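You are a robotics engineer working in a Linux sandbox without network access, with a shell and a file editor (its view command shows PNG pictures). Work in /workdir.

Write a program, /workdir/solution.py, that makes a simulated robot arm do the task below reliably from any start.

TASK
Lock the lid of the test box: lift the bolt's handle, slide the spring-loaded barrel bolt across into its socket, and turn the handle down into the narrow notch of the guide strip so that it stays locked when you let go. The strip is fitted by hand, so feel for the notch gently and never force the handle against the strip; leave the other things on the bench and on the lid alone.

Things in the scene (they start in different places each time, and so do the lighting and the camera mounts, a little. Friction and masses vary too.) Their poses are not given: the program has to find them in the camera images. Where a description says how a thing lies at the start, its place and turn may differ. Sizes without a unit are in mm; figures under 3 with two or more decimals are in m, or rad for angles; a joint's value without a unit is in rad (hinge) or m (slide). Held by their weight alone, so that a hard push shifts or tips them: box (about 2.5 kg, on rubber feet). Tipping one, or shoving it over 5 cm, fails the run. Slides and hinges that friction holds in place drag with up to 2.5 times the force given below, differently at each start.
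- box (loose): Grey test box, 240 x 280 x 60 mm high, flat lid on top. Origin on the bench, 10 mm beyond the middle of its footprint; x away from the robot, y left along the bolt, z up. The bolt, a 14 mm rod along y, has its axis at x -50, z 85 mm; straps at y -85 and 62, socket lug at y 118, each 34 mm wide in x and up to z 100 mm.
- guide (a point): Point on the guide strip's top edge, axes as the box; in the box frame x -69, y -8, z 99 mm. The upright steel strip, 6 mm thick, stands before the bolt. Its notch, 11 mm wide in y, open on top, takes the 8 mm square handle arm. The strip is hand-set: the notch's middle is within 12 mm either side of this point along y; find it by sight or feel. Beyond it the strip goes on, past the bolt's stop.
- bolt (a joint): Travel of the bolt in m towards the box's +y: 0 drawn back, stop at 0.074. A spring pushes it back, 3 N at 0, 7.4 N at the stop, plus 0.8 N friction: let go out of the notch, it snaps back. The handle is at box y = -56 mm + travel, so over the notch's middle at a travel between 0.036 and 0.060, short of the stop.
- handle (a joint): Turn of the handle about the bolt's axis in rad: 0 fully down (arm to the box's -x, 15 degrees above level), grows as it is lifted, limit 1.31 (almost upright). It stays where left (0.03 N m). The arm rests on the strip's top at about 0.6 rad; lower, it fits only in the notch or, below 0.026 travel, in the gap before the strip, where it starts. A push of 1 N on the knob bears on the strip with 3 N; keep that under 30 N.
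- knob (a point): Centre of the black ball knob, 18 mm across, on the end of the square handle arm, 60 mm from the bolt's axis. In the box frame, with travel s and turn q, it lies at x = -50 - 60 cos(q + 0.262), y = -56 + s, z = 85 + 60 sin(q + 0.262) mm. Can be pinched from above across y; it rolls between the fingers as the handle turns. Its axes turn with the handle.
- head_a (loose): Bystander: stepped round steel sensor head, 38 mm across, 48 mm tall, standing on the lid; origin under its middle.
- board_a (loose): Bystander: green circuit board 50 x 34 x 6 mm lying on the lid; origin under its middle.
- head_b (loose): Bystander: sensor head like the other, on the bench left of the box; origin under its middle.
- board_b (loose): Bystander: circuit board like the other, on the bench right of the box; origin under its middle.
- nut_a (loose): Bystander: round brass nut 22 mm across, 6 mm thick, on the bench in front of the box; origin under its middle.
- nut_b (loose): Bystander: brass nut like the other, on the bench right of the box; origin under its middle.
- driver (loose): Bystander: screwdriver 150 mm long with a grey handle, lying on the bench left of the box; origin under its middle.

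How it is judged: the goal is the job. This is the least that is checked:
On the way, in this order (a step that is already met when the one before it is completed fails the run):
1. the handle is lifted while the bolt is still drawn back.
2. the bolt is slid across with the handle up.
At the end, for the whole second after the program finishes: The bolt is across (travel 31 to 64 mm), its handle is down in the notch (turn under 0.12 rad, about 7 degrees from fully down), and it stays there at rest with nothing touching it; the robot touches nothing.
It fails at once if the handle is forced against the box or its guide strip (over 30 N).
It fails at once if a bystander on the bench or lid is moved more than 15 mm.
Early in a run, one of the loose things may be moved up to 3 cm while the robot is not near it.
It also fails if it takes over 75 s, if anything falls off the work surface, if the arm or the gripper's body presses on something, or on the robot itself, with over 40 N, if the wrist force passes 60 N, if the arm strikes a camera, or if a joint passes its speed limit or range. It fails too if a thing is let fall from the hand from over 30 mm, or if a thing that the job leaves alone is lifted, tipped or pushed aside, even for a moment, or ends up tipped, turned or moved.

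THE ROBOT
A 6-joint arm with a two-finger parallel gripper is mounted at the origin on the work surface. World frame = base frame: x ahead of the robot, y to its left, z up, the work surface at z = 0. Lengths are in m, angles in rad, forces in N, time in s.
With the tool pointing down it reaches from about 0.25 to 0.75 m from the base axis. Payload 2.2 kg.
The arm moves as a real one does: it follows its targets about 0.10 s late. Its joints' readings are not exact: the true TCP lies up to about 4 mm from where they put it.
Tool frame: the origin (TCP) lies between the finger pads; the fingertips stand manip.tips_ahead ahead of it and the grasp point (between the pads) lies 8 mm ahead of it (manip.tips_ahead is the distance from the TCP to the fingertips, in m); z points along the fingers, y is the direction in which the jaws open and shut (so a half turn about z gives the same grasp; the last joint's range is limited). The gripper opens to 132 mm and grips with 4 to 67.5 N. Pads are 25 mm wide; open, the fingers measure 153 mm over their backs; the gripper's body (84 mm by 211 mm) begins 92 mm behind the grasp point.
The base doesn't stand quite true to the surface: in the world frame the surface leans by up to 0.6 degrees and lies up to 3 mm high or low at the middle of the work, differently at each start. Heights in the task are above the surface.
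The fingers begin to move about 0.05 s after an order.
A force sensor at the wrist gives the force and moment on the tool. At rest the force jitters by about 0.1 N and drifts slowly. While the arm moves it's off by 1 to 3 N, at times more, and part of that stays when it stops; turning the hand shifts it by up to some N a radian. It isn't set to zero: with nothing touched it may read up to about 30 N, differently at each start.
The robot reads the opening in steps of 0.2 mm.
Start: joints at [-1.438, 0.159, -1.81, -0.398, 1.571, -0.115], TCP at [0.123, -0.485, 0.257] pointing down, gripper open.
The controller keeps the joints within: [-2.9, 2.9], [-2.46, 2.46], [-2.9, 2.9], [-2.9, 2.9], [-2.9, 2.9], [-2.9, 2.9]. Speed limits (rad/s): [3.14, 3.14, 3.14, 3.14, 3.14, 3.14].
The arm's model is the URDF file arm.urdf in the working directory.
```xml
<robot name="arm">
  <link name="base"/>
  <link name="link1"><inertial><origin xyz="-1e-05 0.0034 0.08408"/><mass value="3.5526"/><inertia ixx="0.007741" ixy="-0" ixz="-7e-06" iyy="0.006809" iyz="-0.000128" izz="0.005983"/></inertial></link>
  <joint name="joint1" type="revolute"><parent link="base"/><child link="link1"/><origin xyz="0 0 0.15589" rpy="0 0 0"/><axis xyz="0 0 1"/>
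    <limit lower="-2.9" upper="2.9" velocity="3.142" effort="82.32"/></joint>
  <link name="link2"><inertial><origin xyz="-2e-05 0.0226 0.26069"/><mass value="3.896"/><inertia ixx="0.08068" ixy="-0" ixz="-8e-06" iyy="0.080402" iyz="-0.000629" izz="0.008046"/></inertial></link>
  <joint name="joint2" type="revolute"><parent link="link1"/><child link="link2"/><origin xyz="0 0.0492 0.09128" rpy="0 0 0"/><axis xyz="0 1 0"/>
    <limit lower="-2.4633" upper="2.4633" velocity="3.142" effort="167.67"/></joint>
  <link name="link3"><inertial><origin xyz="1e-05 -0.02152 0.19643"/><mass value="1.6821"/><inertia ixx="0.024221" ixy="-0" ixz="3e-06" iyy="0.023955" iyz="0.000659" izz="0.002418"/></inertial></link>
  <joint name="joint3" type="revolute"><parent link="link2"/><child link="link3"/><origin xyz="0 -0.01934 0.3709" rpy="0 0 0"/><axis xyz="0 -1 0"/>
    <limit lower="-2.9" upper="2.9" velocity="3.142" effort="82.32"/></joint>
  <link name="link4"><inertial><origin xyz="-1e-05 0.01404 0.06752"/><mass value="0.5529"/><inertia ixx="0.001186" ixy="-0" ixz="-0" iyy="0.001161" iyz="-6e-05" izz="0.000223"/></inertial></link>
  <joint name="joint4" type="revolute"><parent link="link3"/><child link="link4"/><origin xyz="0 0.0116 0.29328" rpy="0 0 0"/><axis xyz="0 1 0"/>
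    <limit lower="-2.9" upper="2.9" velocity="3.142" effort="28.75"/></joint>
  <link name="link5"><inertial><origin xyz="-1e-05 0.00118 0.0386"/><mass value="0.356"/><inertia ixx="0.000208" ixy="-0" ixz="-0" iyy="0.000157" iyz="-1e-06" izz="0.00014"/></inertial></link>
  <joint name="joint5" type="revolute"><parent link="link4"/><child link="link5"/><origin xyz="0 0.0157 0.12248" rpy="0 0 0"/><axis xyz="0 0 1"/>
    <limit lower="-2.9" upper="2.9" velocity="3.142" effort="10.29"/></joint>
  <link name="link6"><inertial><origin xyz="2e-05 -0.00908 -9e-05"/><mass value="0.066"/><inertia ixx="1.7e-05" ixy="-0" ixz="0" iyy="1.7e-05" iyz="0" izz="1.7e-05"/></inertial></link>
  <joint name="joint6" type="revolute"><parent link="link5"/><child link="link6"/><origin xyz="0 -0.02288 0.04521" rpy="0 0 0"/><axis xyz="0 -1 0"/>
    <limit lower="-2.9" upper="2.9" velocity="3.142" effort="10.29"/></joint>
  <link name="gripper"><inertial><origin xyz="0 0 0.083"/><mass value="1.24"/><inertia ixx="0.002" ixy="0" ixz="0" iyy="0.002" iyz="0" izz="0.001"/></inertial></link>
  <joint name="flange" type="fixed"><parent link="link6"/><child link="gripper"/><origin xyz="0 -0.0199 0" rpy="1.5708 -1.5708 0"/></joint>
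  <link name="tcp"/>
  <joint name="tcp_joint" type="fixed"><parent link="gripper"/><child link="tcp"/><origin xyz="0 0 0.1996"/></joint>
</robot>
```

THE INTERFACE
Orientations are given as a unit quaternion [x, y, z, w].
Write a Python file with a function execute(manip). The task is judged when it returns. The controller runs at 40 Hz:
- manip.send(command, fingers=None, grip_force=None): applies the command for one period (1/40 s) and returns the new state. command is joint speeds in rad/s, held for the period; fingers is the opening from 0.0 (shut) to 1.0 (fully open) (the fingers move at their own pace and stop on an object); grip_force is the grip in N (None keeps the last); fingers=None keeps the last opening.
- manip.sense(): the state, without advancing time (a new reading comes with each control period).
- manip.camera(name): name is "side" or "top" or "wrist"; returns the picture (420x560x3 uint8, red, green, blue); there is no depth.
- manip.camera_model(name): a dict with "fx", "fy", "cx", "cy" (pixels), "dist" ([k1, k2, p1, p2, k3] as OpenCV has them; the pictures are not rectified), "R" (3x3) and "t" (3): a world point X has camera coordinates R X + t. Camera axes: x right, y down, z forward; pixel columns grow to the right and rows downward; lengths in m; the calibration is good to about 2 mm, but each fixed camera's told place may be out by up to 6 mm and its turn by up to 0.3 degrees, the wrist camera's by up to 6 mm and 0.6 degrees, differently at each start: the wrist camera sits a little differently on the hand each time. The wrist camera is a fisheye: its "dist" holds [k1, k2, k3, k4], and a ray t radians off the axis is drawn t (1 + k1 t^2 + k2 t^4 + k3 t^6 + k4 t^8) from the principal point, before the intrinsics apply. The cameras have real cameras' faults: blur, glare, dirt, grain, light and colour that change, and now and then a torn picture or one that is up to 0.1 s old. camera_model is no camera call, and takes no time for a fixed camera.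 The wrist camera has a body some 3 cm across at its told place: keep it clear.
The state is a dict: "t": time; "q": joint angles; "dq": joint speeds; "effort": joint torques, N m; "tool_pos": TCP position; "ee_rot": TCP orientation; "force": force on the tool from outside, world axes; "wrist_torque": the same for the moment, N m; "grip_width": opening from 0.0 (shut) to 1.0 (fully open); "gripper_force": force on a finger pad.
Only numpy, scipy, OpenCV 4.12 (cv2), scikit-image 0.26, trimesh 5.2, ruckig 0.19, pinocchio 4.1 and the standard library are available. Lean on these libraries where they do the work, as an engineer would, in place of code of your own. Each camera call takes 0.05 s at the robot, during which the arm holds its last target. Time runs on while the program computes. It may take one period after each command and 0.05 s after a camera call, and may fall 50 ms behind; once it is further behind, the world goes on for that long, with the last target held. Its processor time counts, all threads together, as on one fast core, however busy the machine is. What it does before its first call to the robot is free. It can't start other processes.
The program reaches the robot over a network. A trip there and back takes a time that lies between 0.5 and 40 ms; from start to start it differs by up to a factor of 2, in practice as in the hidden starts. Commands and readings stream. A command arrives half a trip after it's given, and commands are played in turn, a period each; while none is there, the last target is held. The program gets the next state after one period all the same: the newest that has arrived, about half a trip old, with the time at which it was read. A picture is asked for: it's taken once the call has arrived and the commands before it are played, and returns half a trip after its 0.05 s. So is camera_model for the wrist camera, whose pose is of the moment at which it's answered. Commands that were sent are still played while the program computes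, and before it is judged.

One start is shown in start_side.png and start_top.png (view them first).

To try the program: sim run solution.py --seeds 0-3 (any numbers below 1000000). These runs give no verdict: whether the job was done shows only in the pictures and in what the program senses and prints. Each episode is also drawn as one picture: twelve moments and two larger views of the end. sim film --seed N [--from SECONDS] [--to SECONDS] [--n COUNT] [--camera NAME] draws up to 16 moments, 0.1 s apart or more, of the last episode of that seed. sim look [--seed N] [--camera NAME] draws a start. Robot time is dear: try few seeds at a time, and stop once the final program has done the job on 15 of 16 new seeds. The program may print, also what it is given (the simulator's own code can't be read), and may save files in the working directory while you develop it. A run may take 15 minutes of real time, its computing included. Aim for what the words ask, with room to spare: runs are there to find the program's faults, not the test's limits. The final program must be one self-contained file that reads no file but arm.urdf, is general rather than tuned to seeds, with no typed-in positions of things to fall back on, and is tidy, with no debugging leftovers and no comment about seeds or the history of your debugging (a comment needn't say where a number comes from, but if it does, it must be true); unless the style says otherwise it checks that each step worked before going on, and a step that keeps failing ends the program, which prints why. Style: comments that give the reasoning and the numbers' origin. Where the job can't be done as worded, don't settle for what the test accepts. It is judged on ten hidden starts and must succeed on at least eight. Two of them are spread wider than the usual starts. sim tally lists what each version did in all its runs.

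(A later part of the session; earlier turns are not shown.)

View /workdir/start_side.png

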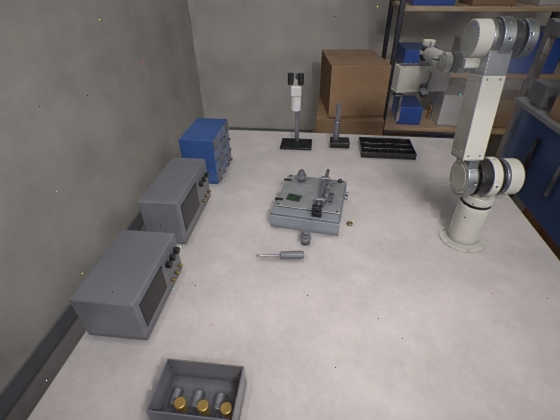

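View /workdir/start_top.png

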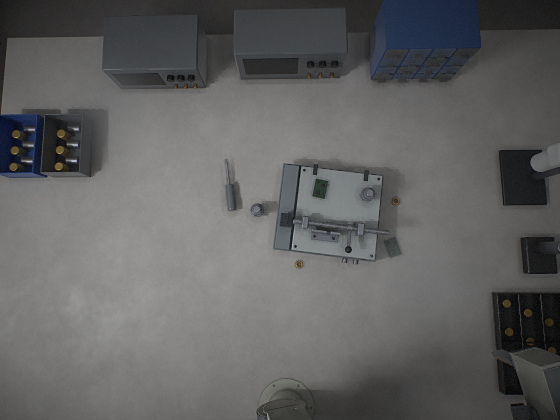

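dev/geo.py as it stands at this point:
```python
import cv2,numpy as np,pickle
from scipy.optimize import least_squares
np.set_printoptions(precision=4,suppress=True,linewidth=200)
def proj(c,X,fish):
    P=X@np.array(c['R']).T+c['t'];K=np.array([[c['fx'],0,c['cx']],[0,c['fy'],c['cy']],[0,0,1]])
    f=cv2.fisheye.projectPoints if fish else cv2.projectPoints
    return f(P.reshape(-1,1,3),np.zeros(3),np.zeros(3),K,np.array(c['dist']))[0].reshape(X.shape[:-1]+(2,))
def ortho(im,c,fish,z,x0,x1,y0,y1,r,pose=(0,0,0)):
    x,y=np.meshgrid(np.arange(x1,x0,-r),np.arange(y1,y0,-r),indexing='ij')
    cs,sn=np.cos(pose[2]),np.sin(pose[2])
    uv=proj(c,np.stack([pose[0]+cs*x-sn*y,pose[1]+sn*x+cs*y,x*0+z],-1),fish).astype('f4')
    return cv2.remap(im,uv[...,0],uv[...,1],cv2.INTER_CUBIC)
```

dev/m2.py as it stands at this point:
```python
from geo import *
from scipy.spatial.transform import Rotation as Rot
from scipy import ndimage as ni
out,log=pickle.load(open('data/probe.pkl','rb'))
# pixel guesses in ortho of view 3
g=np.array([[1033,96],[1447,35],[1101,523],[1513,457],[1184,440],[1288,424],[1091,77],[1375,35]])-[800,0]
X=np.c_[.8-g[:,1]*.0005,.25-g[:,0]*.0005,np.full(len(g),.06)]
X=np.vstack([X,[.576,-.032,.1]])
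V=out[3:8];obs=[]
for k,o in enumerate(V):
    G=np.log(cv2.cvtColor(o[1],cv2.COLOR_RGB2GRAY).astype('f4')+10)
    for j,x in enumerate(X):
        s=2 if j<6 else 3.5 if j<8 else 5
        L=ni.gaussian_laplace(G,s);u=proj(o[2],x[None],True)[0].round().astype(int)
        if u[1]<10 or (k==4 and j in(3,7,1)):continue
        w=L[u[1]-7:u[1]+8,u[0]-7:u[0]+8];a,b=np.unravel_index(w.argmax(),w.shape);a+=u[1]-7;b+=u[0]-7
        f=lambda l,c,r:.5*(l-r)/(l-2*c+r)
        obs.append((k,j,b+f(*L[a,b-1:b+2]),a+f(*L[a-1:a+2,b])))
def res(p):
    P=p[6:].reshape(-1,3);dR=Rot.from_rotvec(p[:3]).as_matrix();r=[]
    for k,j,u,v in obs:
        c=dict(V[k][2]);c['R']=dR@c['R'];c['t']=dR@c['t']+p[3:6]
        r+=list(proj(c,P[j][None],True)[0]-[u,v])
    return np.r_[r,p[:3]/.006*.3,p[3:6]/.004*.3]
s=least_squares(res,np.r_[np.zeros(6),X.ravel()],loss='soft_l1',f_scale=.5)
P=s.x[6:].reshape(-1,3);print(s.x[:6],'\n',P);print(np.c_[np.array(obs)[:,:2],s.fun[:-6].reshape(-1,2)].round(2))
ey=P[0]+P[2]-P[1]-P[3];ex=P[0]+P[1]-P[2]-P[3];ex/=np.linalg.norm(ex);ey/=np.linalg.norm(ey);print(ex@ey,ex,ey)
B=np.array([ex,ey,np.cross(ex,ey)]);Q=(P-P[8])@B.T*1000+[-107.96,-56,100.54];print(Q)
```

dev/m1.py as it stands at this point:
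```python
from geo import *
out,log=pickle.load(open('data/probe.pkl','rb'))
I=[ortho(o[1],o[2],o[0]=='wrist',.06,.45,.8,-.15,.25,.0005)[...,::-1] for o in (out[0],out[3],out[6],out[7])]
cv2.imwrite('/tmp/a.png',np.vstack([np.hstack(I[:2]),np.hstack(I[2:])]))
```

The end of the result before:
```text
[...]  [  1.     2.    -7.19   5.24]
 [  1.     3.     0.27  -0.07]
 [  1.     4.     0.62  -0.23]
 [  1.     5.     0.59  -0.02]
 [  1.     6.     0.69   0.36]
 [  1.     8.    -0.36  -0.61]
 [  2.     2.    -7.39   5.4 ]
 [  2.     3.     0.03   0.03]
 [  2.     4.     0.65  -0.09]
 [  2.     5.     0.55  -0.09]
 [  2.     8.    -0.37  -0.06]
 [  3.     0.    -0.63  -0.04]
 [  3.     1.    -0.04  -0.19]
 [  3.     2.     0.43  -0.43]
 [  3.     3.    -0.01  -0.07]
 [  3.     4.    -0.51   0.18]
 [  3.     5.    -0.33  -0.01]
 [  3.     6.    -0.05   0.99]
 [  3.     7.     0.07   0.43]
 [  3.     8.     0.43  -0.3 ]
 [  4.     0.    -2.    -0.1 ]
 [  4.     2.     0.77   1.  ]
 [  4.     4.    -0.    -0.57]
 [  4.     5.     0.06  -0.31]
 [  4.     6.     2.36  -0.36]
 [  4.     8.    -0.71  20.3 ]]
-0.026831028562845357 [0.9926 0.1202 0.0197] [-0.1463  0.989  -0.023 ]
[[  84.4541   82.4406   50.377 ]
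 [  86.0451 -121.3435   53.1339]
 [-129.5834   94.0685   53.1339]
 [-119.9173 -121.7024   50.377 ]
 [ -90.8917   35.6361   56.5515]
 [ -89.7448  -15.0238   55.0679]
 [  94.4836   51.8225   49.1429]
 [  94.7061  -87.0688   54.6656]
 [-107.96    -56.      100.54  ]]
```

```bash
cd /workdir; python3 - <<'E'
s=open('dev/m2.py').read()
s=s.replace("L=ni.gaussian_laplace(G,s);","a_,b_,c_=[ni.gaussian_filter(G,s,order=o_) for o_ in((2,0),(0,2),(1,1))];L=(a_+b_)/2-np.hypot((a_-b_)/2,c_);")
s=s.replace("if u[1]<10 or (k==4 and j in(3,7,1))","if u[1]<10 or j in (6,7) or (k==4 and j in(3,7,1))").replace("u[1]-7:u[1]+8,u[0]-7:u[0]+8","u[1]-12:u[1]+13,u[0]-12:u[0]+13").replace("a+=u[1]-7;b+=u[0]-7","a+=u[1]-12;b+=u[0]-12").replace("u[1]<10","u[1]<13").replace("[.576,-.032,.1]","[.573,-.038,.1]")
open('dev/m2.py','w').write(s)
E
python3 dev/m2.py
```

```text
[ 0.0065 -0.0026 -0.0157  0.0005  0.0058  0.0009] 
 [[ 0.7525  0.1254  0.0662]
 [ 0.7828 -0.0781  0.0625]
 [ 0.5437  0.0951  0.0667]
 [ 0.5729 -0.1079  0.0653]
 [ 0.583   0.0535  0.0706]
 [ 0.5902  0.0031  0.0691]
 [ 0.7868  0.1409  0.0468]
 [ 0.7126 -0.0391  0.0536]
 [ 0.5757 -0.0415  0.1174]]
[[ 0.    0.   -0.01  0.17]
 [ 0.    1.   -0.01 -0.07]
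 [ 0.    2.    0.1   0.08]
 [ 0.    3.    0.24  0.  ]
 [ 0.    4.    0.22 -0.09]
 [ 0.    5.   -0.21  0.01]
 [ 0.    8.    0.96  0.4 ]
 [ 1.    0.   -0.08 -0.18]
 [ 1.    2.    0.14  0.03]
 [ 1.    3.    0.1   0.03]
 [ 1.    4.    0.04 -0.2 ]
 [ 1.    5.    0.16 -0.04]
 [ 1.    8.   -0.16 -0.35]
 [ 2.    2.   -0.04  0.08]
 [ 2.    3.   -0.08  0.06]
 [ 2.    4.    0.11  0.11]
 [ 2.    5.    0.17  0.05]
 [ 2.    8.   -0.48  0.11]
 [ 3.    0.    0.06 -0.03]
 [ 3.    1.    0.01  0.06]
 [ 3.    2.   -0.19 -0.1 ]
 [ 3.    3.   -0.21 -0.09]
 [ 3.    4.   -0.27  0.09]
 [ 3.    5.   -0.23 -0.16]
 [ 3.    8.    0.11  0.08]
 [ 4.    0.   -0.06  0.02]
 [ 4.    2.    0.07 -0.01]
 [ 4.    4.   -0.09 -0.11]
 [ 4.    5.   -0.16  0.04]
 [ 4.    8.    0.18  0.05]]
-0.0028866048297194555 [ 0.9898  0.1421 -0.008 ] [-0.1449  0.9894  0.0124]
[[  91.1341   82.8629   49.2072]
 [  92.2734 -122.8358   48.0699]
 [-119.8537   83.1966   48.0699]
 [-119.807  -121.9483   49.2072]
 [ -86.8459   36.3685   52.7538]
 [ -86.872   -14.5926   51.9215]
 [ 127.4777   93.0654   30.0212]
 [  28.358   -74.1899   38.0772]
 [-107.96    -56.      100.54  ]]
```

```bash
cd /workdir; cat >> dev/m2.py <<'E'
dR=Rot.from_rotvec(s.x[:3]).as_matrix()
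O=P[:4].mean(0)-B.T@[-.010,-.0195,.061]
I=[]
for k,z in((0,.06),(4,.06),(1,.1),(4,.1)):
    c=dict(V[k][2]);R=dR@c['R'];t=dR@c['t']+s.x[3:6];c['R']=R@B.T;c['t']=t+R@O
    im=ortho(V[k][1],c,True,z,-.15,.13,-.17,.16,.0004)[...,::-1].copy()
    for v in range(-160,161,20):
        a=int((160-v)/.4);b=int((130-v)/.4)
        cv2.putText(im,str(v),(a-10,12),0,.4,(0,0,255));cv2.putText(im,str(v),(0,b+4),0,.4,(0,0,255))
        for w in range(-160,161,10):
            for vv in(v,v+10):cv2.circle(im,(int((160-vv)/.4),int((130-w)/.4)),1,(0,0,255),-1)
    I.append(im)
cv2.imwrite('/tmp/a.png',np.vstack([np.hstack(I[:2]),np.hstack(I[2:])]))
E
python3 dev/m2.py >/dev/null
```

View /tmp/a.png

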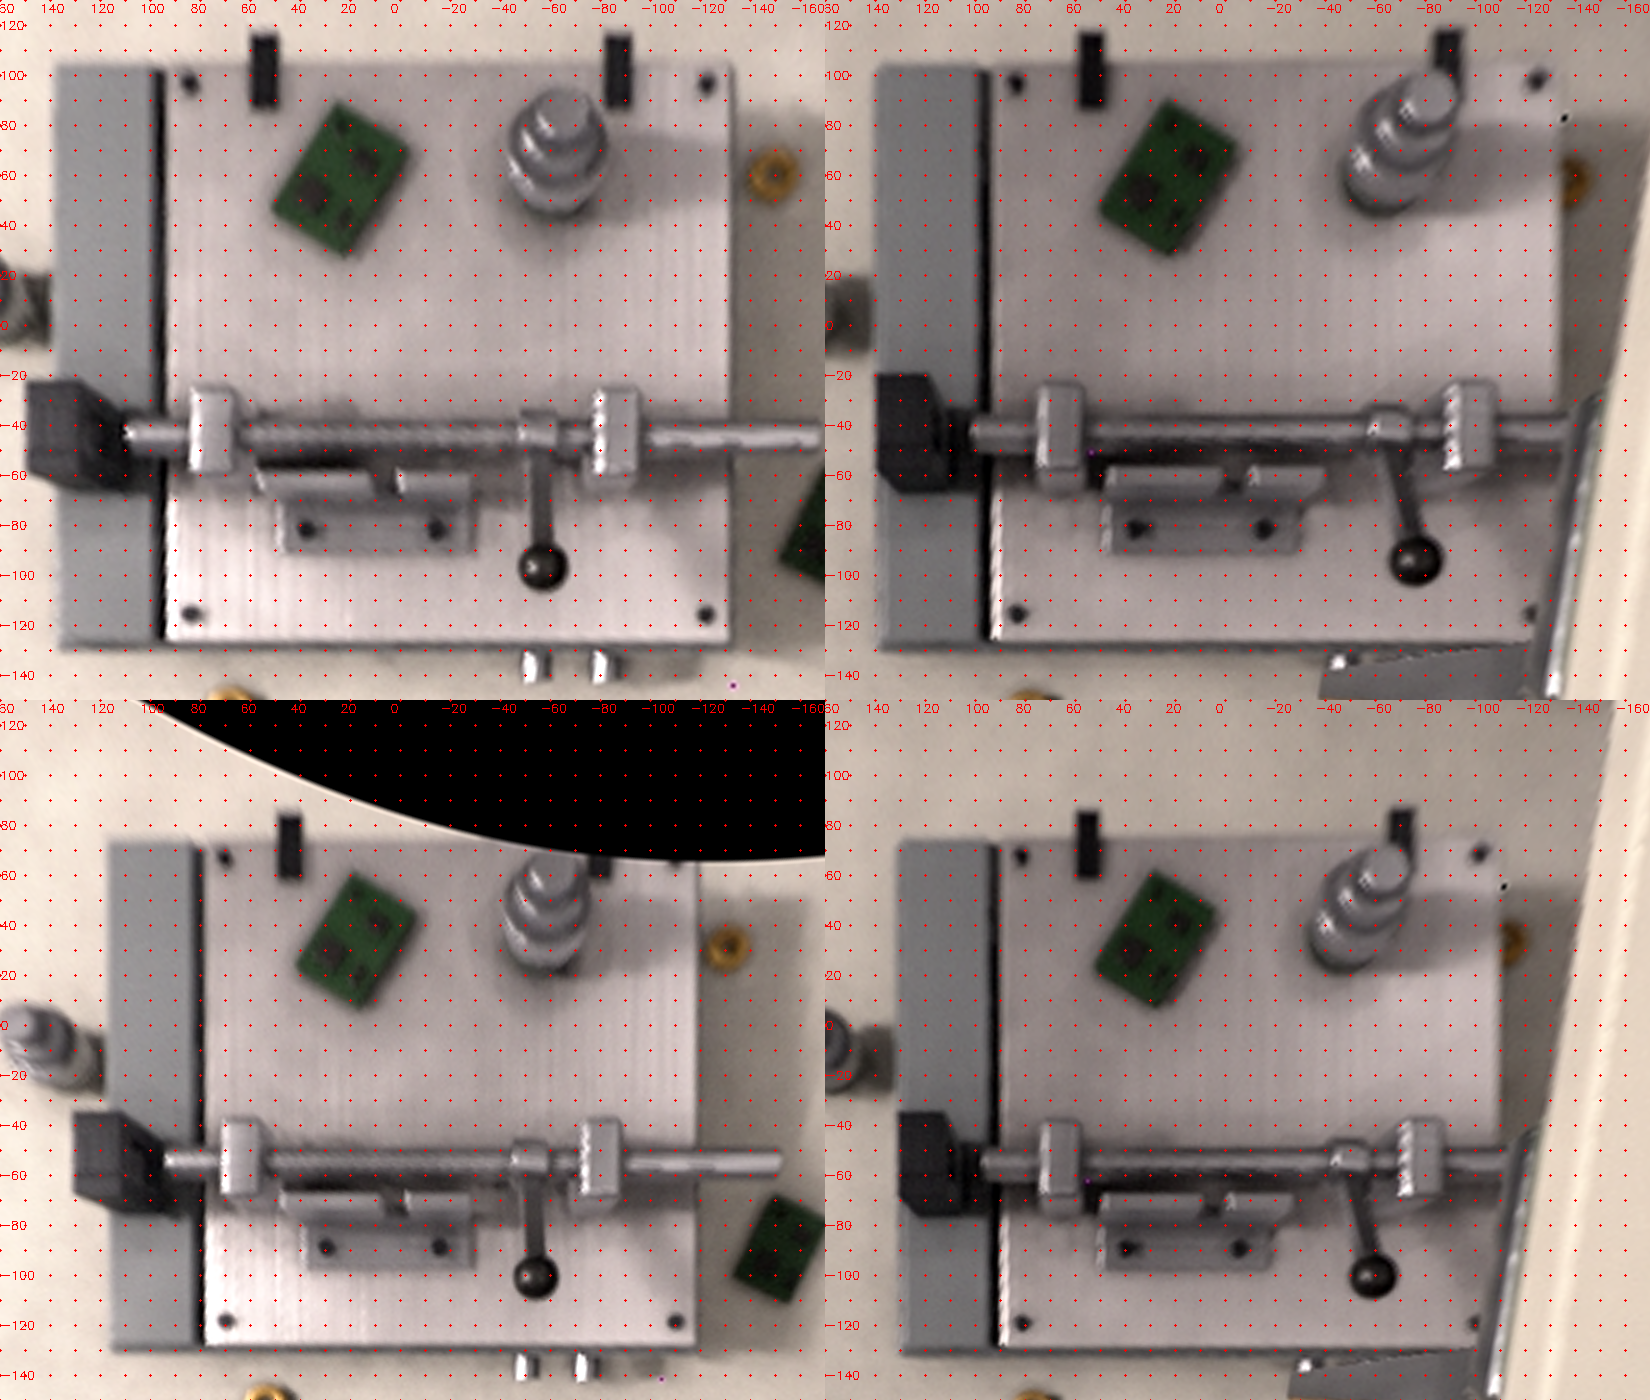

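```bash
cd /workdir; for s in $(seq 6 29); do sim look --seed $s --camera top >/dev/null; done
cat > dev/coarse.py <<'E'
from geo import *
import time,glob
out,log=pickle.load(open('data/probe.pkl','rb'));c=out[0][2]
r=.002
def dark(g):
    g=cv2.GaussianBlur(np.log(g.astype('f4')+10),(0,0),.7)
    d=cv2.morphologyEx(g,cv2.MORPH_BLACKHAT,np.ones((15,15),'u1'))
    d=np.sqrt(np.minimum(d,.8)+.03)
    return d-cv2.GaussianBlur(d,(0,0),4)
def tmpl(yaw):
    n=180;T=np.zeros((n*4,n*4),'u1');cs,sn=np.cos(yaw),np.sin(yaw)
    def px(P):
        P=np.array(P,float);x=cs*P[:,0]-sn*P[:,1];y=sn*P[:,0]+cs*P[:,1]
        return np.round(np.c_[n*2-y*2,n*2-x*2]).astype('i4')
    def rect(x0,x1,y0,y1,v):cv2.fillConvexPoly(T,px([(x0,y0),(x1,y0),(x1,y1),(x0,y1)]),v)
    cv2.polylines(T,[px([(-130,-139),(109,-139),(109,139),(-130,139)])],True,70,5)
    rect(-128,108,94,99,220)
    for y in(54,-90):rect(88,118,y-6,y+6,255)
    rect(-67,-33,106,130,200)
    rect(-65,-58,-25,48,130)
    for x,y,rr in((98,84,4),(98,-125,4),(-118,84,4),(-118,-125,4),(-102,-56,9),(-85,36,4),(-85,-15,4)):cv2.circle(T,tuple(px([(x,y)])[0].tolist()),rr*2,255,-1)
    T=cv2.GaussianBlur(cv2.resize(T,(n,n),interpolation=cv2.INTER_AREA).astype('f4'),(0,0),1)
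    return T-cv2.GaussianBlur(T,(0,0),4)
Y=np.radians(np.arange(-70,71,2));TT=[tmpl(y) for y in Y];I=[]
for i in list(range(1,7))+list(range(8,32)):
    im=cv2.imread(f'pics/look_{i}.png');t=time.process_time()
    o=ortho(im,c,False,.06,.1,1.0,-.55,.55,r);d=dark(o.max(2))
    S=np.array([cv2.matchTemplate(d,T,cv2.TM_CCOEFF_NORMED) for T in TT])
    k,a,b=np.unravel_index(S.argmax(),S.shape);best=S.max();S[:,max(a-20,0):a+20,max(b-20,0):b+20]=0
    p=(1-(a+89.5)*r,.55-(b+89.5)*r,Y[k]);print(i,np.array(p),round(best,2),round(S.max(),2),round(time.process_time()-t,2))
    I.append(ortho(im,c,False,.06,-.15,.13,-.17,.16,.00125,p))
cv2.imwrite('/tmp/a.png',np.vstack([np.hstack(I[i:i+6]) for i in range(0,30,6)]))
E
python3 dev/coarse.py
```

View /tmp/a.png

```text
1 [0.671  0.035  0.1396] 0.43 0.19 0.51
2 [0.529  0.103  0.3491] 0.3 0.26 0.39
3 [ 0.631  -0.029   0.0349] 0.42 0.19 0.37
4 [ 0.569  -0.027   0.3142] 0.41 0.21 0.42
5 [ 0.683   0.015  -0.2793] 0.3 0.26 0.4
6 [0.623  0.025  0.0349] 0.42 0.2 0.38
8 [ 0.609  -0.079   0.1396] 0.42 0.2 0.38
9 [ 0.619  -0.053  -0.1396] 0.37 0.25 0.35
10 [0.629  0.183  0.5585] 0.43 0.21 0.37
11 [0.585  0.047  0.1047] 0.41 0.2 0.41
12 [ 0.609  -0.131  -0.4887] 0.38 0.23 0.36
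13 [ 0.641  -0.099  -0.1047] 0.37 0.21 0.37
14 [ 0.621   0.083  -0.4189] 0.38 0.23 0.38
15 [ 0.681  0.105 -0.384] 0.32 0.26 0.37
16 [ 0.727  -0.117  -0.1396] 0.43 0.2 0.38
17 [ 0.585  -0.017  -0.8029] 0.33 0.31 0.42
18 [ 0.639  -0.079  -0.4887] 0.34 0.23 0.39
19 [ 0.685  -0.165  -0.1047] 0.45 0.21 0.38
20 [ 0.579  -0.001  -0.1745] 0.36 0.24 0.41
21 [0.629  0.183  0.1047] 0.3 0.2 0.37
22 [ 0.689  -0.083   0.0698] 0.4 0.21 0.38
23 [ 0.587  -0.049  -0.2793] 0.42 0.26 0.38
24 [ 0.577  -0.207  -0.3142] 0.45 0.21 0.39
25 [ 0.605   0.015  -0.1047] 0.33 0.21 0.34
26 [ 0.671  -0.137  -0.3142] 0.35 0.21 0.35
27 [ 0.679  -0.109  -0.1047] 0.37 0.2 0.32
28 [ 0.689  -0.157   0.1047] 0.43 0.2 0.37
29 [ 0.571  -0.083  -0.3142] 0.39 0.22 0.36
30 [0.587  0.105  0.1396] 0.32 0.22 0.35
31 [ 0.651  -0.109  -0.1745] 0.46 0.22 0.35
```

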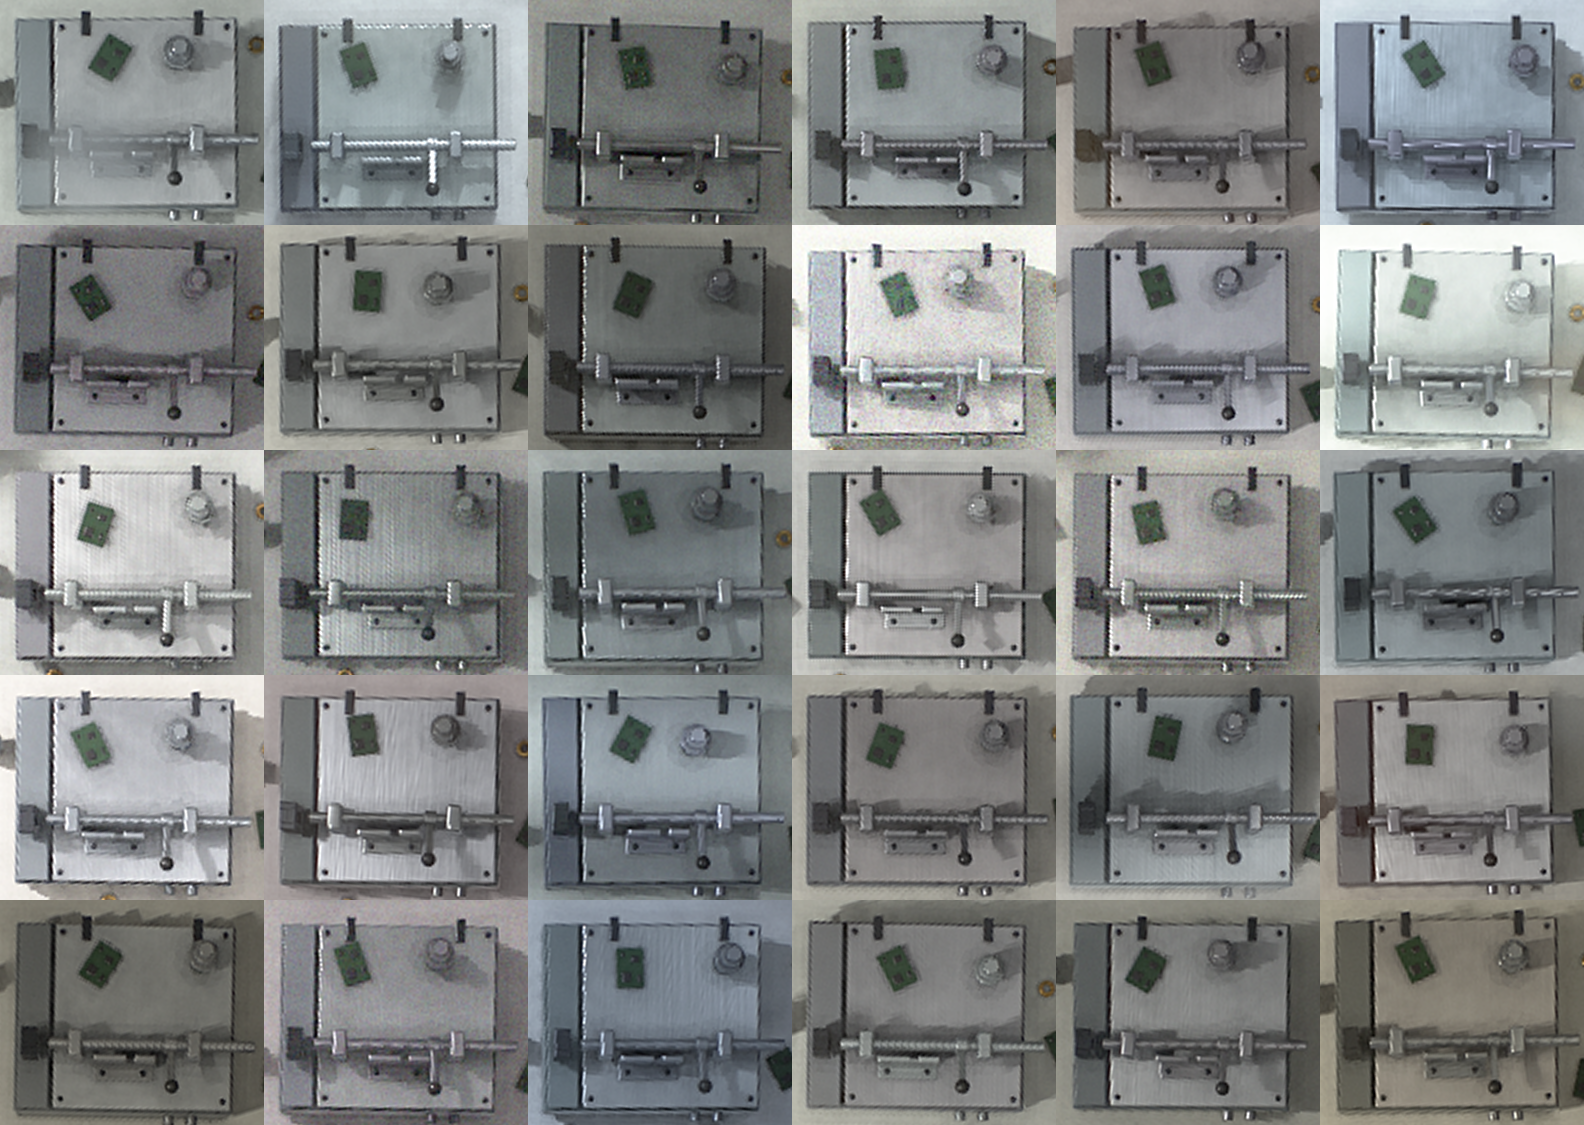

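```bash
cd /workdir; cat > dev/part1.py <<'E'
import cv2
import numpy as np
import pinocchio as pin
from ruckig import InputParameter, Ruckig, Trajectory
from scipy import ndimage
from scipy.optimize import least_squares
from scipy.spatial.transform import Rotation

cv2.setNumThreads(1)
MM = 1e-3
DT = 1 / 40
LID_Z = 60 * MM


class Failure(Exception):
    """A step did not work; the message says why."""


def pose(xyz, yaw=0.0):
    return pin.SE3(pin.utils.rotate("z", float(yaw)), np.array(xyz, float))


def apply(T, points):
    return np.asarray(points) @ T.rotation.T + T.translation


def yaw_of(T):
    return np.arctan2(T.rotation[1, 0], T.rotation[0, 0])


class View:
    """A picture (log brightness, so that contrasts don't depend on the light) and its camera."""

    def __init__(self, manip, name):
        # The median of three frames removes a torn frame and some of the grain.
        frames = np.median([manip.camera(name) for _ in range(3)], axis=0)
        self.image = np.log(frames.mean(axis=2) + 10).astype(np.float32)
        model = manip.camera_model(name)
        self.K = np.array([[model["fx"], 0, model["cx"]], [0, model["fy"], model["cy"]], [0, 0, 1]])
        self.dist = np.array(model["dist"], float)
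        self.fisheye = name == "wrist"
        self.told = pin.SE3(np.array(model["R"], float), np.array(model["t"], float))

    def project(self, to_camera, points):
        p = apply(to_camera, points)
        rays = (p[..., :2] / np.maximum(p[..., 2:], 1e-3)).reshape(-1, 1, 2)
        if self.fisheye:
            pixels = cv2.fisheye.distortPoints(rays, self.K, self.dist)
        else:
            pixels = cv2.projectPoints(cv2.convertPointsToHomogeneous(rays), np.zeros(3), np.zeros(3), self.K, self.dist)[0]
        return pixels.reshape(p.shape[:-1] + (2,))

    def sample(self, to_camera, points):
        u, v = np.moveaxis(self.project(to_camera, points), -1, 0)
        return ndimage.map_coordinates(self.image, [v, u], order=1, mode="nearest")

    def plan(self, to_camera, xs, ys, z):
        x, y = np.meshgrid(xs, ys, indexing="ij")
        return self.sample(to_camera, np.stack([x, y, np.full_like(x, z)], axis=-1))


CELL = 2 * MM
def lid_template(yaw):
    n=180;T=np.zeros((n*4,n*4),'u1');cs,sn=np.cos(yaw),np.sin(yaw)
    def px(P):
        P=np.array(P,float);x=cs*P[:,0]-sn*P[:,1];y=sn*P[:,0]+cs*P[:,1]
        return np.round(np.c_[n*2+y*2,n*2+x*2]).astype('i4')
    def rect(x0,x1,y0,y1,v):cv2.fillConvexPoly(T,px([(x0,y0),(x1,y0),(x1,y1),(x0,y1)]),v)
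    cv2.polylines(T,[px([(-130,-139),(109,-139),(109,139),(-130,139)])],True,70,5)
    rect(-128,108,94,99,220)
    for y in(54,-90):rect(88,118,y-6,y+6,255)
    rect(-67,-33,106,130,200)
    rect(-65,-58,-25,48,130)
    for x,y,rr in((98,84,4),(98,-125,4),(-118,84,4),(-118,-125,4),(-102,-56,9),(-85,36,4),(-85,-15,4)):cv2.circle(T,tuple(px([(x,y)])[0].tolist()),rr*2,255,-1)
    T=cv2.GaussianBlur(cv2.resize(T,(n,n),interpolation=cv2.INTER_AREA).astype('f4'),(0,0),1)
    return T-cv2.GaussianBlur(T,(0,0),4)

def match_lid(view, centre, reach, yaws):
    xs, ys = (c + np.arange(-r - .18, r + .18, CELL) for c, r in zip(centre, reach))
    g = cv2.GaussianBlur(view.plan(view.told, xs, ys, LID_Z), (0, 0), .7)
    d=cv2.morphologyEx(g,cv2.MORPH_BLACKHAT,np.ones((15,15),'u1'))
    d=np.sqrt(np.minimum(d,.8)+.03)
    d-=cv2.GaussianBlur(d,(0,0),4)
    S=np.array([cv2.matchTemplate(d,lid_template(y),cv2.TM_CCOEFF_NORMED) for y in yaws])
    k,a,b=np.unravel_index(S.argmax(),S.shape)
    return pose([xs[a]+89.5*CELL,ys[b]+89.5*CELL,0],yaws[k]),S.max()

DOWN = np.diag([1.0, -1.0, -1.0])
class Arm:
    def __init__(self, manip):
        self.manip = manip
        self.model = pin.buildModelFromUrdf("arm.urdf")
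        self.data = self.model.createData()
        self.tcp = self.model.getFrameId("tcp")
        self.state = manip.sense()
        self.target = np.array(self.state["q"], float)
    def solve(self, goal, q):
        for _ in range(100):
            J = pin.computeFrameJacobian(self.model, self.data, q, self.tcp, pin.LOCAL_WORLD_ALIGNED)
            now = pin.updateFramePlacement(self.model, self.data, self.tcp)
            error = np.r_[goal.translation - now.translation, pin.log3(goal.rotation @ now.rotation.T)]
            if np.linalg.norm(error) < 1e-6:
                return q
            step = np.linalg.solve(J.T @ J + 1e-6 * np.eye(6), J.T @ error)
            q = q + step * min(1.0, 0.2 / np.abs(step).max())
        raise Failure("a pose is out of the arm's reach")
    def step(self, q, **grip):
        self.state = self.manip.send((q - self.target) / DT, **grip)
        self.target = q
    def wait(self, seconds, **grip):
        for _ in range(round(seconds / DT)):
            self.step(self.target, **grip)
    def move(self, goal):
        plan, path = InputParameter(6), Trajectory(6)
        plan.current_position = self.target
        plan.target_position = self.solve(goal, self.target)
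        plan.max_velocity, plan.max_acceleration, plan.max_jerk = [1.5] * 6, [3.0] * 6, [15.0] * 6
        Ruckig(6).calculate(plan, path)
        for t in np.arange(DT, path.duration + DT, DT):
            self.step(np.array(path.at_time(min(t, path.duration))[0]))
        self.wait(0.35)
E
cat dev/part1.py > dev/survey.py; cat >> dev/survey.py <<'E'
def execute(manip):
    import pickle,time
    arm=Arm(manip);top=View(manip,'top')
    box,sc=match_lid(top,(.6,0),(.25,.33),np.radians(np.arange(-75,76,3)));print(box.translation,yaw_of(box),sc,manip.sense()['t'])
    V=[]
    for i,(x,y,z,a) in enumerate(((-.02,0,.26,0),(-.02,.03,.2,-.8),(-.02,-.06,.2,.8),(-.11,-.03,.2,0),(-.069,-.008,.18,0))):
        T=pose(apply(box,[x,y,z]),yaw_of(box)+a)*pin.SE3(DOWN,np.array([-.065,.019,0]))
        arm.move(T);v=View(manip,'wrist')
        b,sc=match_lid(v,box.translation[:2],(.05,.05),yaw_of(box)+np.radians(np.arange(-8,9,2)));print(b.translation,yaw_of(b),sc,manip.sense()['t'])
        if i==0:box=b
        V.append(dict(image=v.image,K=v.K,dist=v.dist,told=v.told.homogeneous,box=b.homogeneous,state=manip.sense()))
    pickle.dump(V,open('data/survey_%.3f_%.3f.pkl'%tuple(box.translation[:2]),'wb'))
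E
sim run dev/survey.py --seeds 1-4; ls data
```

```text
seed 1: ran (11.67 s, 0.36 s of it while the program computed)
  peaks (forces smoothed over 0.04 s; joint_speed as a share of its limit): {'wrist_N': 1.96, 'joint_speed': 0.48}
  printed:
    [0.521 0.121 0.   ] 0.3665191429188092 0.30646273 0.525
    [0.524 0.118 0.   ] 0.33161255787892263 0.3332088 2.8083
    [0.529 0.119 0.   ] 0.3665191429188092 0.3798767 4.7167
    [0.521 0.111 0.   ] 0.3665191429188092 0.3060916 7.2917
    [0.523 0.117 0.   ] 0.3665191429188092 0.2535716 9.1417
    [0.525 0.119 0.   ] 0.33161255787892263 0.2895197 10.375
seed 2: ran (11.38 s, 0.37 s of it while the program computed)
  peaks (forces smoothed over 0.04 s; joint_speed as a share of its limit): {'wrist_N': 2.19, 'joint_speed': 0.48}
  printed:
    [ 0.631 -0.027  0.   ] 0.05235987755982989 0.49494883 0.5333
    [ 0.62  -0.032  0.   ] 0.05235987755982989 0.43318573 2.6417
    [ 0.621 -0.027  0.   ] 0.05235987755982989 0.41405445 4.5167
    [ 0.621 -0.035  0.   ] 0.05235987755982989 0.4521883 7.0417
    [ 0.623 -0.031  0.   ] 0.05235987755982989 0.45766693 8.9
    [ 0.621 -0.031  0.   ] 0.05235987755982989 0.46333545 10.0833
seed 3: ran (11.47 s, 0.38 s of it while the program computed)
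  peaks (forces smoothed over 0.04 s; joint_speed as a share of its limit): {'wrist_N': 1.98, 'joint_speed': 0.48}
  printed:
    [ 0.543 -0.003  0.   ] 0.3665191429188092 0.43306664 0.5667
    [5.42000000e-01 3.33066907e-16 0.00000000e+00] 0.3665191429188092 0.3474739 2.6917
    [0.545 0.001 0.   ] 0.3665191429188092 0.36245933 4.6083
    [ 0.543 -0.001  0.   ] 0.3665191429188092 0.35177857 7.175
    [0.547 0.003 0.   ] 0.3665191429188092 0.35217425 8.9917
    [0.547 0.003 0.   ] 0.3665191429188092 0.33480632 10.1667
seed 4: ran (11.62 s, 0.42 s of it while the program computed)
  peaks (forces smoothed over 0.04 s; joint_speed as a share of its limit): {'wrist_N': 2.37, 'joint_speed': 0.48}
  printed:
    [0.683 0.039 0.   ] -0.2617993877991494 0.38371307 0.5917
    [0.688 0.04  0.   ] -0.22689280275926282 0.400808 2.8333
    [0.689 0.039 0.   ] -0.22689280275926282 0.39210883 4.675
    [0.683 0.041 0.   ] -0.2617993877991494 0.3699873 7.1917
    [0.691 0.041 0.   ] -0.22689280275926282 0.38042083 9.1083
    [0.689 0.041 0.   ] -0.22689280275926282 0.39674363 10.325
seed 1 drawn, picture: /workdir/pics/film_5_1.png
seed 2 drawn, picture: /workdir/pics/film_5_2.png
seed 3 drawn, picture: /workdir/pics/film_5_3.png
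seed 4 drawn, picture: /workdir/pics/film_5_4.png
4 run
probe.pkl
survey_0.524_0.118.pkl
survey_0.542_0.000.pkl
survey_0.620_-0.032.pkl
survey_0.688_0.040.pkl
```

```bash
cd /workdir; cat > dev/m3.py <<'E'
import glob,pickle
from part1 import *
np.set_printoptions(precision=2,suppress=True,linewidth=200)
def load(f):
    V=[]
    for d in pickle.load(open(f,'rb')):
        v=View.__new__(View);v.__dict__.update(d);v.told=pin.SE3(d['told']);v.box=pin.SE3(d['box']);v.fisheye=True;V.append(v)
    return V
def blob(v,T,p,reach,sig):
    r=.5*MM;o=np.arange(-reach-4*sig,reach+4*sig,r);G=v.plan(T,p[0]+o,p[1]+o,p[2])
    a,b,c=[ndimage.gaussian_filter(G,sig/r,order=k) for k in((2,0),(0,2),(1,1))];L=((a+b)/2-np.hypot((a-b)/2,c))*(sig/r)**2
    L2=np.where(np.hypot(*np.meshgrid(o,o))<reach,L,-9);i,j=np.unravel_index(L2.argmax(),L.shape)
    f=lambda l,c,r:np.clip(.5*(l-r)/(l-2*c+r),-1,1)
    return v.project(T,p+[o[i]+r*f(*L[i-1:i+2,j]),o[j]+r*f(*L[i,j-1:j+2]),0]),L[i,j]
def ring(v,T,P):
    c=T.inverse().translation;d=P.mean(0)-c;d/=np.linalg.norm(d);e=np.cross(d,[0,1,0]);e/=np.linalg.norm(e);f=np.cross(d,e)
    a=np.linspace(0,2*np.pi,24,endpoint=False);U=np.outer(np.cos(a),e)+np.outer(np.sin(a),f)
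    return np.tanh((v.sample(T,P[:,None]+U*.0102)-v.sample(T,P[:,None]+U*.0078))/1.).mean(1)
if __name__=='__main__':
  I=[]
  for f in sorted(glob.glob('data/survey*')):
    V=load(f);X=np.array([(98,84,61),(98,-125,61),(-118,84,61),(-118,-125,61),(-85,36,64),(-85,-15,64),(-103,-56,110)])*MM
    obs=[]
    for k,v in enumerate(V):
        T=v.told*v.box
        for j,x in enumerate(X):
            if j<6:u,s=blob(v,T,x,(.012 if j<4 else .016),.0025)
            else:
                o=np.arange(-.02,.02,.0005);P=x+np.stack(np.meshgrid(o,o,[0]),-1).reshape(-1,3);S=ring(v,T,P);x=P[S.argmax()]
                o=np.arange(-.001,.001,.0001);P=x+np.stack(np.meshgrid(o,o,[0]),-1).reshape(-1,3);S=ring(v,T,P);u=v.project(T,P[S.argmax()]);s=S.max()
            if s>.06 and 5<u[1]<290:obs.append((k,j,u,s))
    def res(p):
        E=pin.exp6(p[:6]);P=p[6:].reshape(-1,3)
        return np.r_[np.concatenate([V[k].project(E*V[k].told,P[j])-u for k,j,u,s in obs]),p[:3]/.003*.2,p[3:6]/.006*.2]
    s=least_squares(res,np.r_[np.zeros(6),apply(V[0].box,X).ravel()],loss='soft_l1',f_scale=.3)
    s=least_squares(res,s.x,loss='cauchy',f_scale=.3)
    P=s.x[6:].reshape(-1,3);e=np.linalg.norm(s.fun[:-6].reshape(-1,2),axis=1);print(f,s.x[:6]*1000,'z',P[:4,2]*1000,np.median(e));print([(o[0],o[1],round(o[3],2),round(x,1)) for o,x in zip(obs,e) if x>.6],np.array([o[3] for o in obs]))
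    R,_=Rotation.align_vectors(P[:4]-P[:4].mean(0),X[:4]-X[:4].mean(0));R=R.as_matrix();B=pin.SE3(R,P[:4].mean(0)-R@X[:4].mean(0))
    Q=apply(B.inverse(),P)*1000;print(Q,np.hypot(Q[6,0]+50,Q[6,2]-85))
    row=[]
    for k,z in((4,.099),(3,.099)):
        im=V[k].plan(pin.exp6(s.x[:6])*V[k].told*B,np.arange(-.02,-.13,-.00025),np.arange(.09,-.11,-.00025),z)
        im=cv2.cvtColor((np.exp(im)-10).clip(0,255).astype('u1'),cv2.COLOR_GRAY2BGR)
        for y in range(-100,90,10):
            cv2.putText(im,str(y),((90-y)*4-10,12),0,.35,(0,0,255))
            for x in range(-130,-20,10):cv2.circle(im,((90-y)*4,(-20-x)*4),1,(0,0,255),-1)
        row.append(im)
    I.append(np.hstack(row))
  cv2.imwrite('/tmp/a.png',np.vstack(I))
E
python3 dev/m3.py
```

View /tmp/a.png

```text
data/survey_0.524_0.118.pkl [ -4.81   5.34   0.56   4.35  -1.28 -12.85] z [64.18 62.96 63.1  63.84] 0.17677736544137396
[(0, 4, np.float32(0.11), np.float64(3.2)), (0, 5, np.float32(0.08), np.float64(0.7)), (1, 4, np.float32(0.09), np.float64(9.2)), (2, 4, np.float32(0.1), np.float64(2.3)), (2, 5, np.float32(0.17), np.float64(5.5)), (3, 5, np.float32(0.17), np.float64(19.2)), (4, 4, np.float32(0.11), np.float64(3.7)), (4, 5, np.float32(0.15), np.float64(3.3))] [0.28 0.35 0.45 0.41 0.11 0.08 0.58 0.23 0.27 0.46 0.44 0.09 0.19 0.69 0.27 0.27 0.39 0.46 0.1  0.17 0.77 0.18 0.19 0.45 0.4  0.13 0.17 0.72 0.22 0.25 0.43 0.35 0.11 0.15 0.59]
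[[  94.38   81.3    61.49]
 [  94.92 -122.62   60.51]
 [-114.71   82.25   60.51]
 [-114.6  -122.93   61.49]
 [ -75.8    25.87   94.13]
 [ -67.93  -12.59   85.  ]
 [-104.76  -53.6   109.13]] 59.844354624642584
data/survey_0.542_0.000.pkl [-2.02  1.71  0.54  1.34 -2.56 -2.43] z [64.94 65.39 60.97 60.44] 0.17844715224638544
[(0, 5, np.float32(0.27), np.float64(0.6)), (1, 5, np.float32(0.25), np.float64(14.9)), (2, 4, np.float32(0.2), np.float64(1.0)), (2, 5, np.float32(0.15), np.float64(2.1))] [0.55 0.49 0.52 0.51 0.26 0.27 0.79 0.55 0.4  0.55 0.46 0.42 0.25 0.83 0.43 0.48 0.45 0.47 0.2  0.15 0.79 0.42 0.43 0.51 0.5  0.25 0.86 0.52 0.46 0.53 0.52 0.27 0.17 0.88]
[[  94.79   81.72   60.76]
 [  94.76 -122.58   61.24]
 [-114.64   82.01   61.24]
 [-114.9  -123.15   60.76]
 [ -81.69   17.86   65.56]
 [ -72.3   -14.04   76.31]
 [-104.62  -53.75  109.06]] 59.68136649566413
data/survey_0.620_-0.032.pkl [ 0.62  6.98  0.72  4.88  1.51 -6.65] z [62.67 60.78 60.74 59.74] 0.16923238238993948
[] [0.36 0.37 0.33 0.37 0.39 0.38 0.67 0.26 0.31 0.39 0.35 0.38 0.28 0.71 0.31 0.39 0.32 0.42 0.32 0.34 0.7  0.31 0.29 0.37 0.47 0.41 0.35 0.72 0.31 0.29 0.31 0.34 0.37 0.3  0.76]
[[  94.48   81.55   61.22]
 [  94.88 -122.74   60.78]
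 [-114.68   81.82   60.78]
 [-114.69 -122.63   61.22]
 [ -81.82   30.21   65.35]
 [ -81.93  -20.68   66.08]
 [-102.58  -53.23  114.05]] 60.067980435376434
data/survey_0.688_0.040.pkl [  1.13   0.28   0.27   0.97  -3.81 -22.18] z [61.56 61.09 59.94 61.55] 0.1628338944163193
[(1, 1, np.float32(0.43), np.float64(0.6))] [0.39 0.4  0.35 0.39 0.25 0.3  0.72 0.37 0.43 0.31 0.38 0.3  0.29 0.66 0.33 0.44 0.28 0.44 0.18 0.28 0.76 0.33 0.33 0.34 0.44 0.33 0.34 0.81 0.37 0.37 0.32 0.43 0.26 0.32 0.84]
[[  94.54   81.54   61.52]
 [  95.1  -122.82   60.48]
 [-114.83   82.08   60.48]
 [-114.81 -122.8    61.52]
 [ -81.7    30.23   64.8 ]
 [ -81.62  -20.38   66.49]
 [-105.09  -53.45  108.7 ]] 59.97351228749779
```

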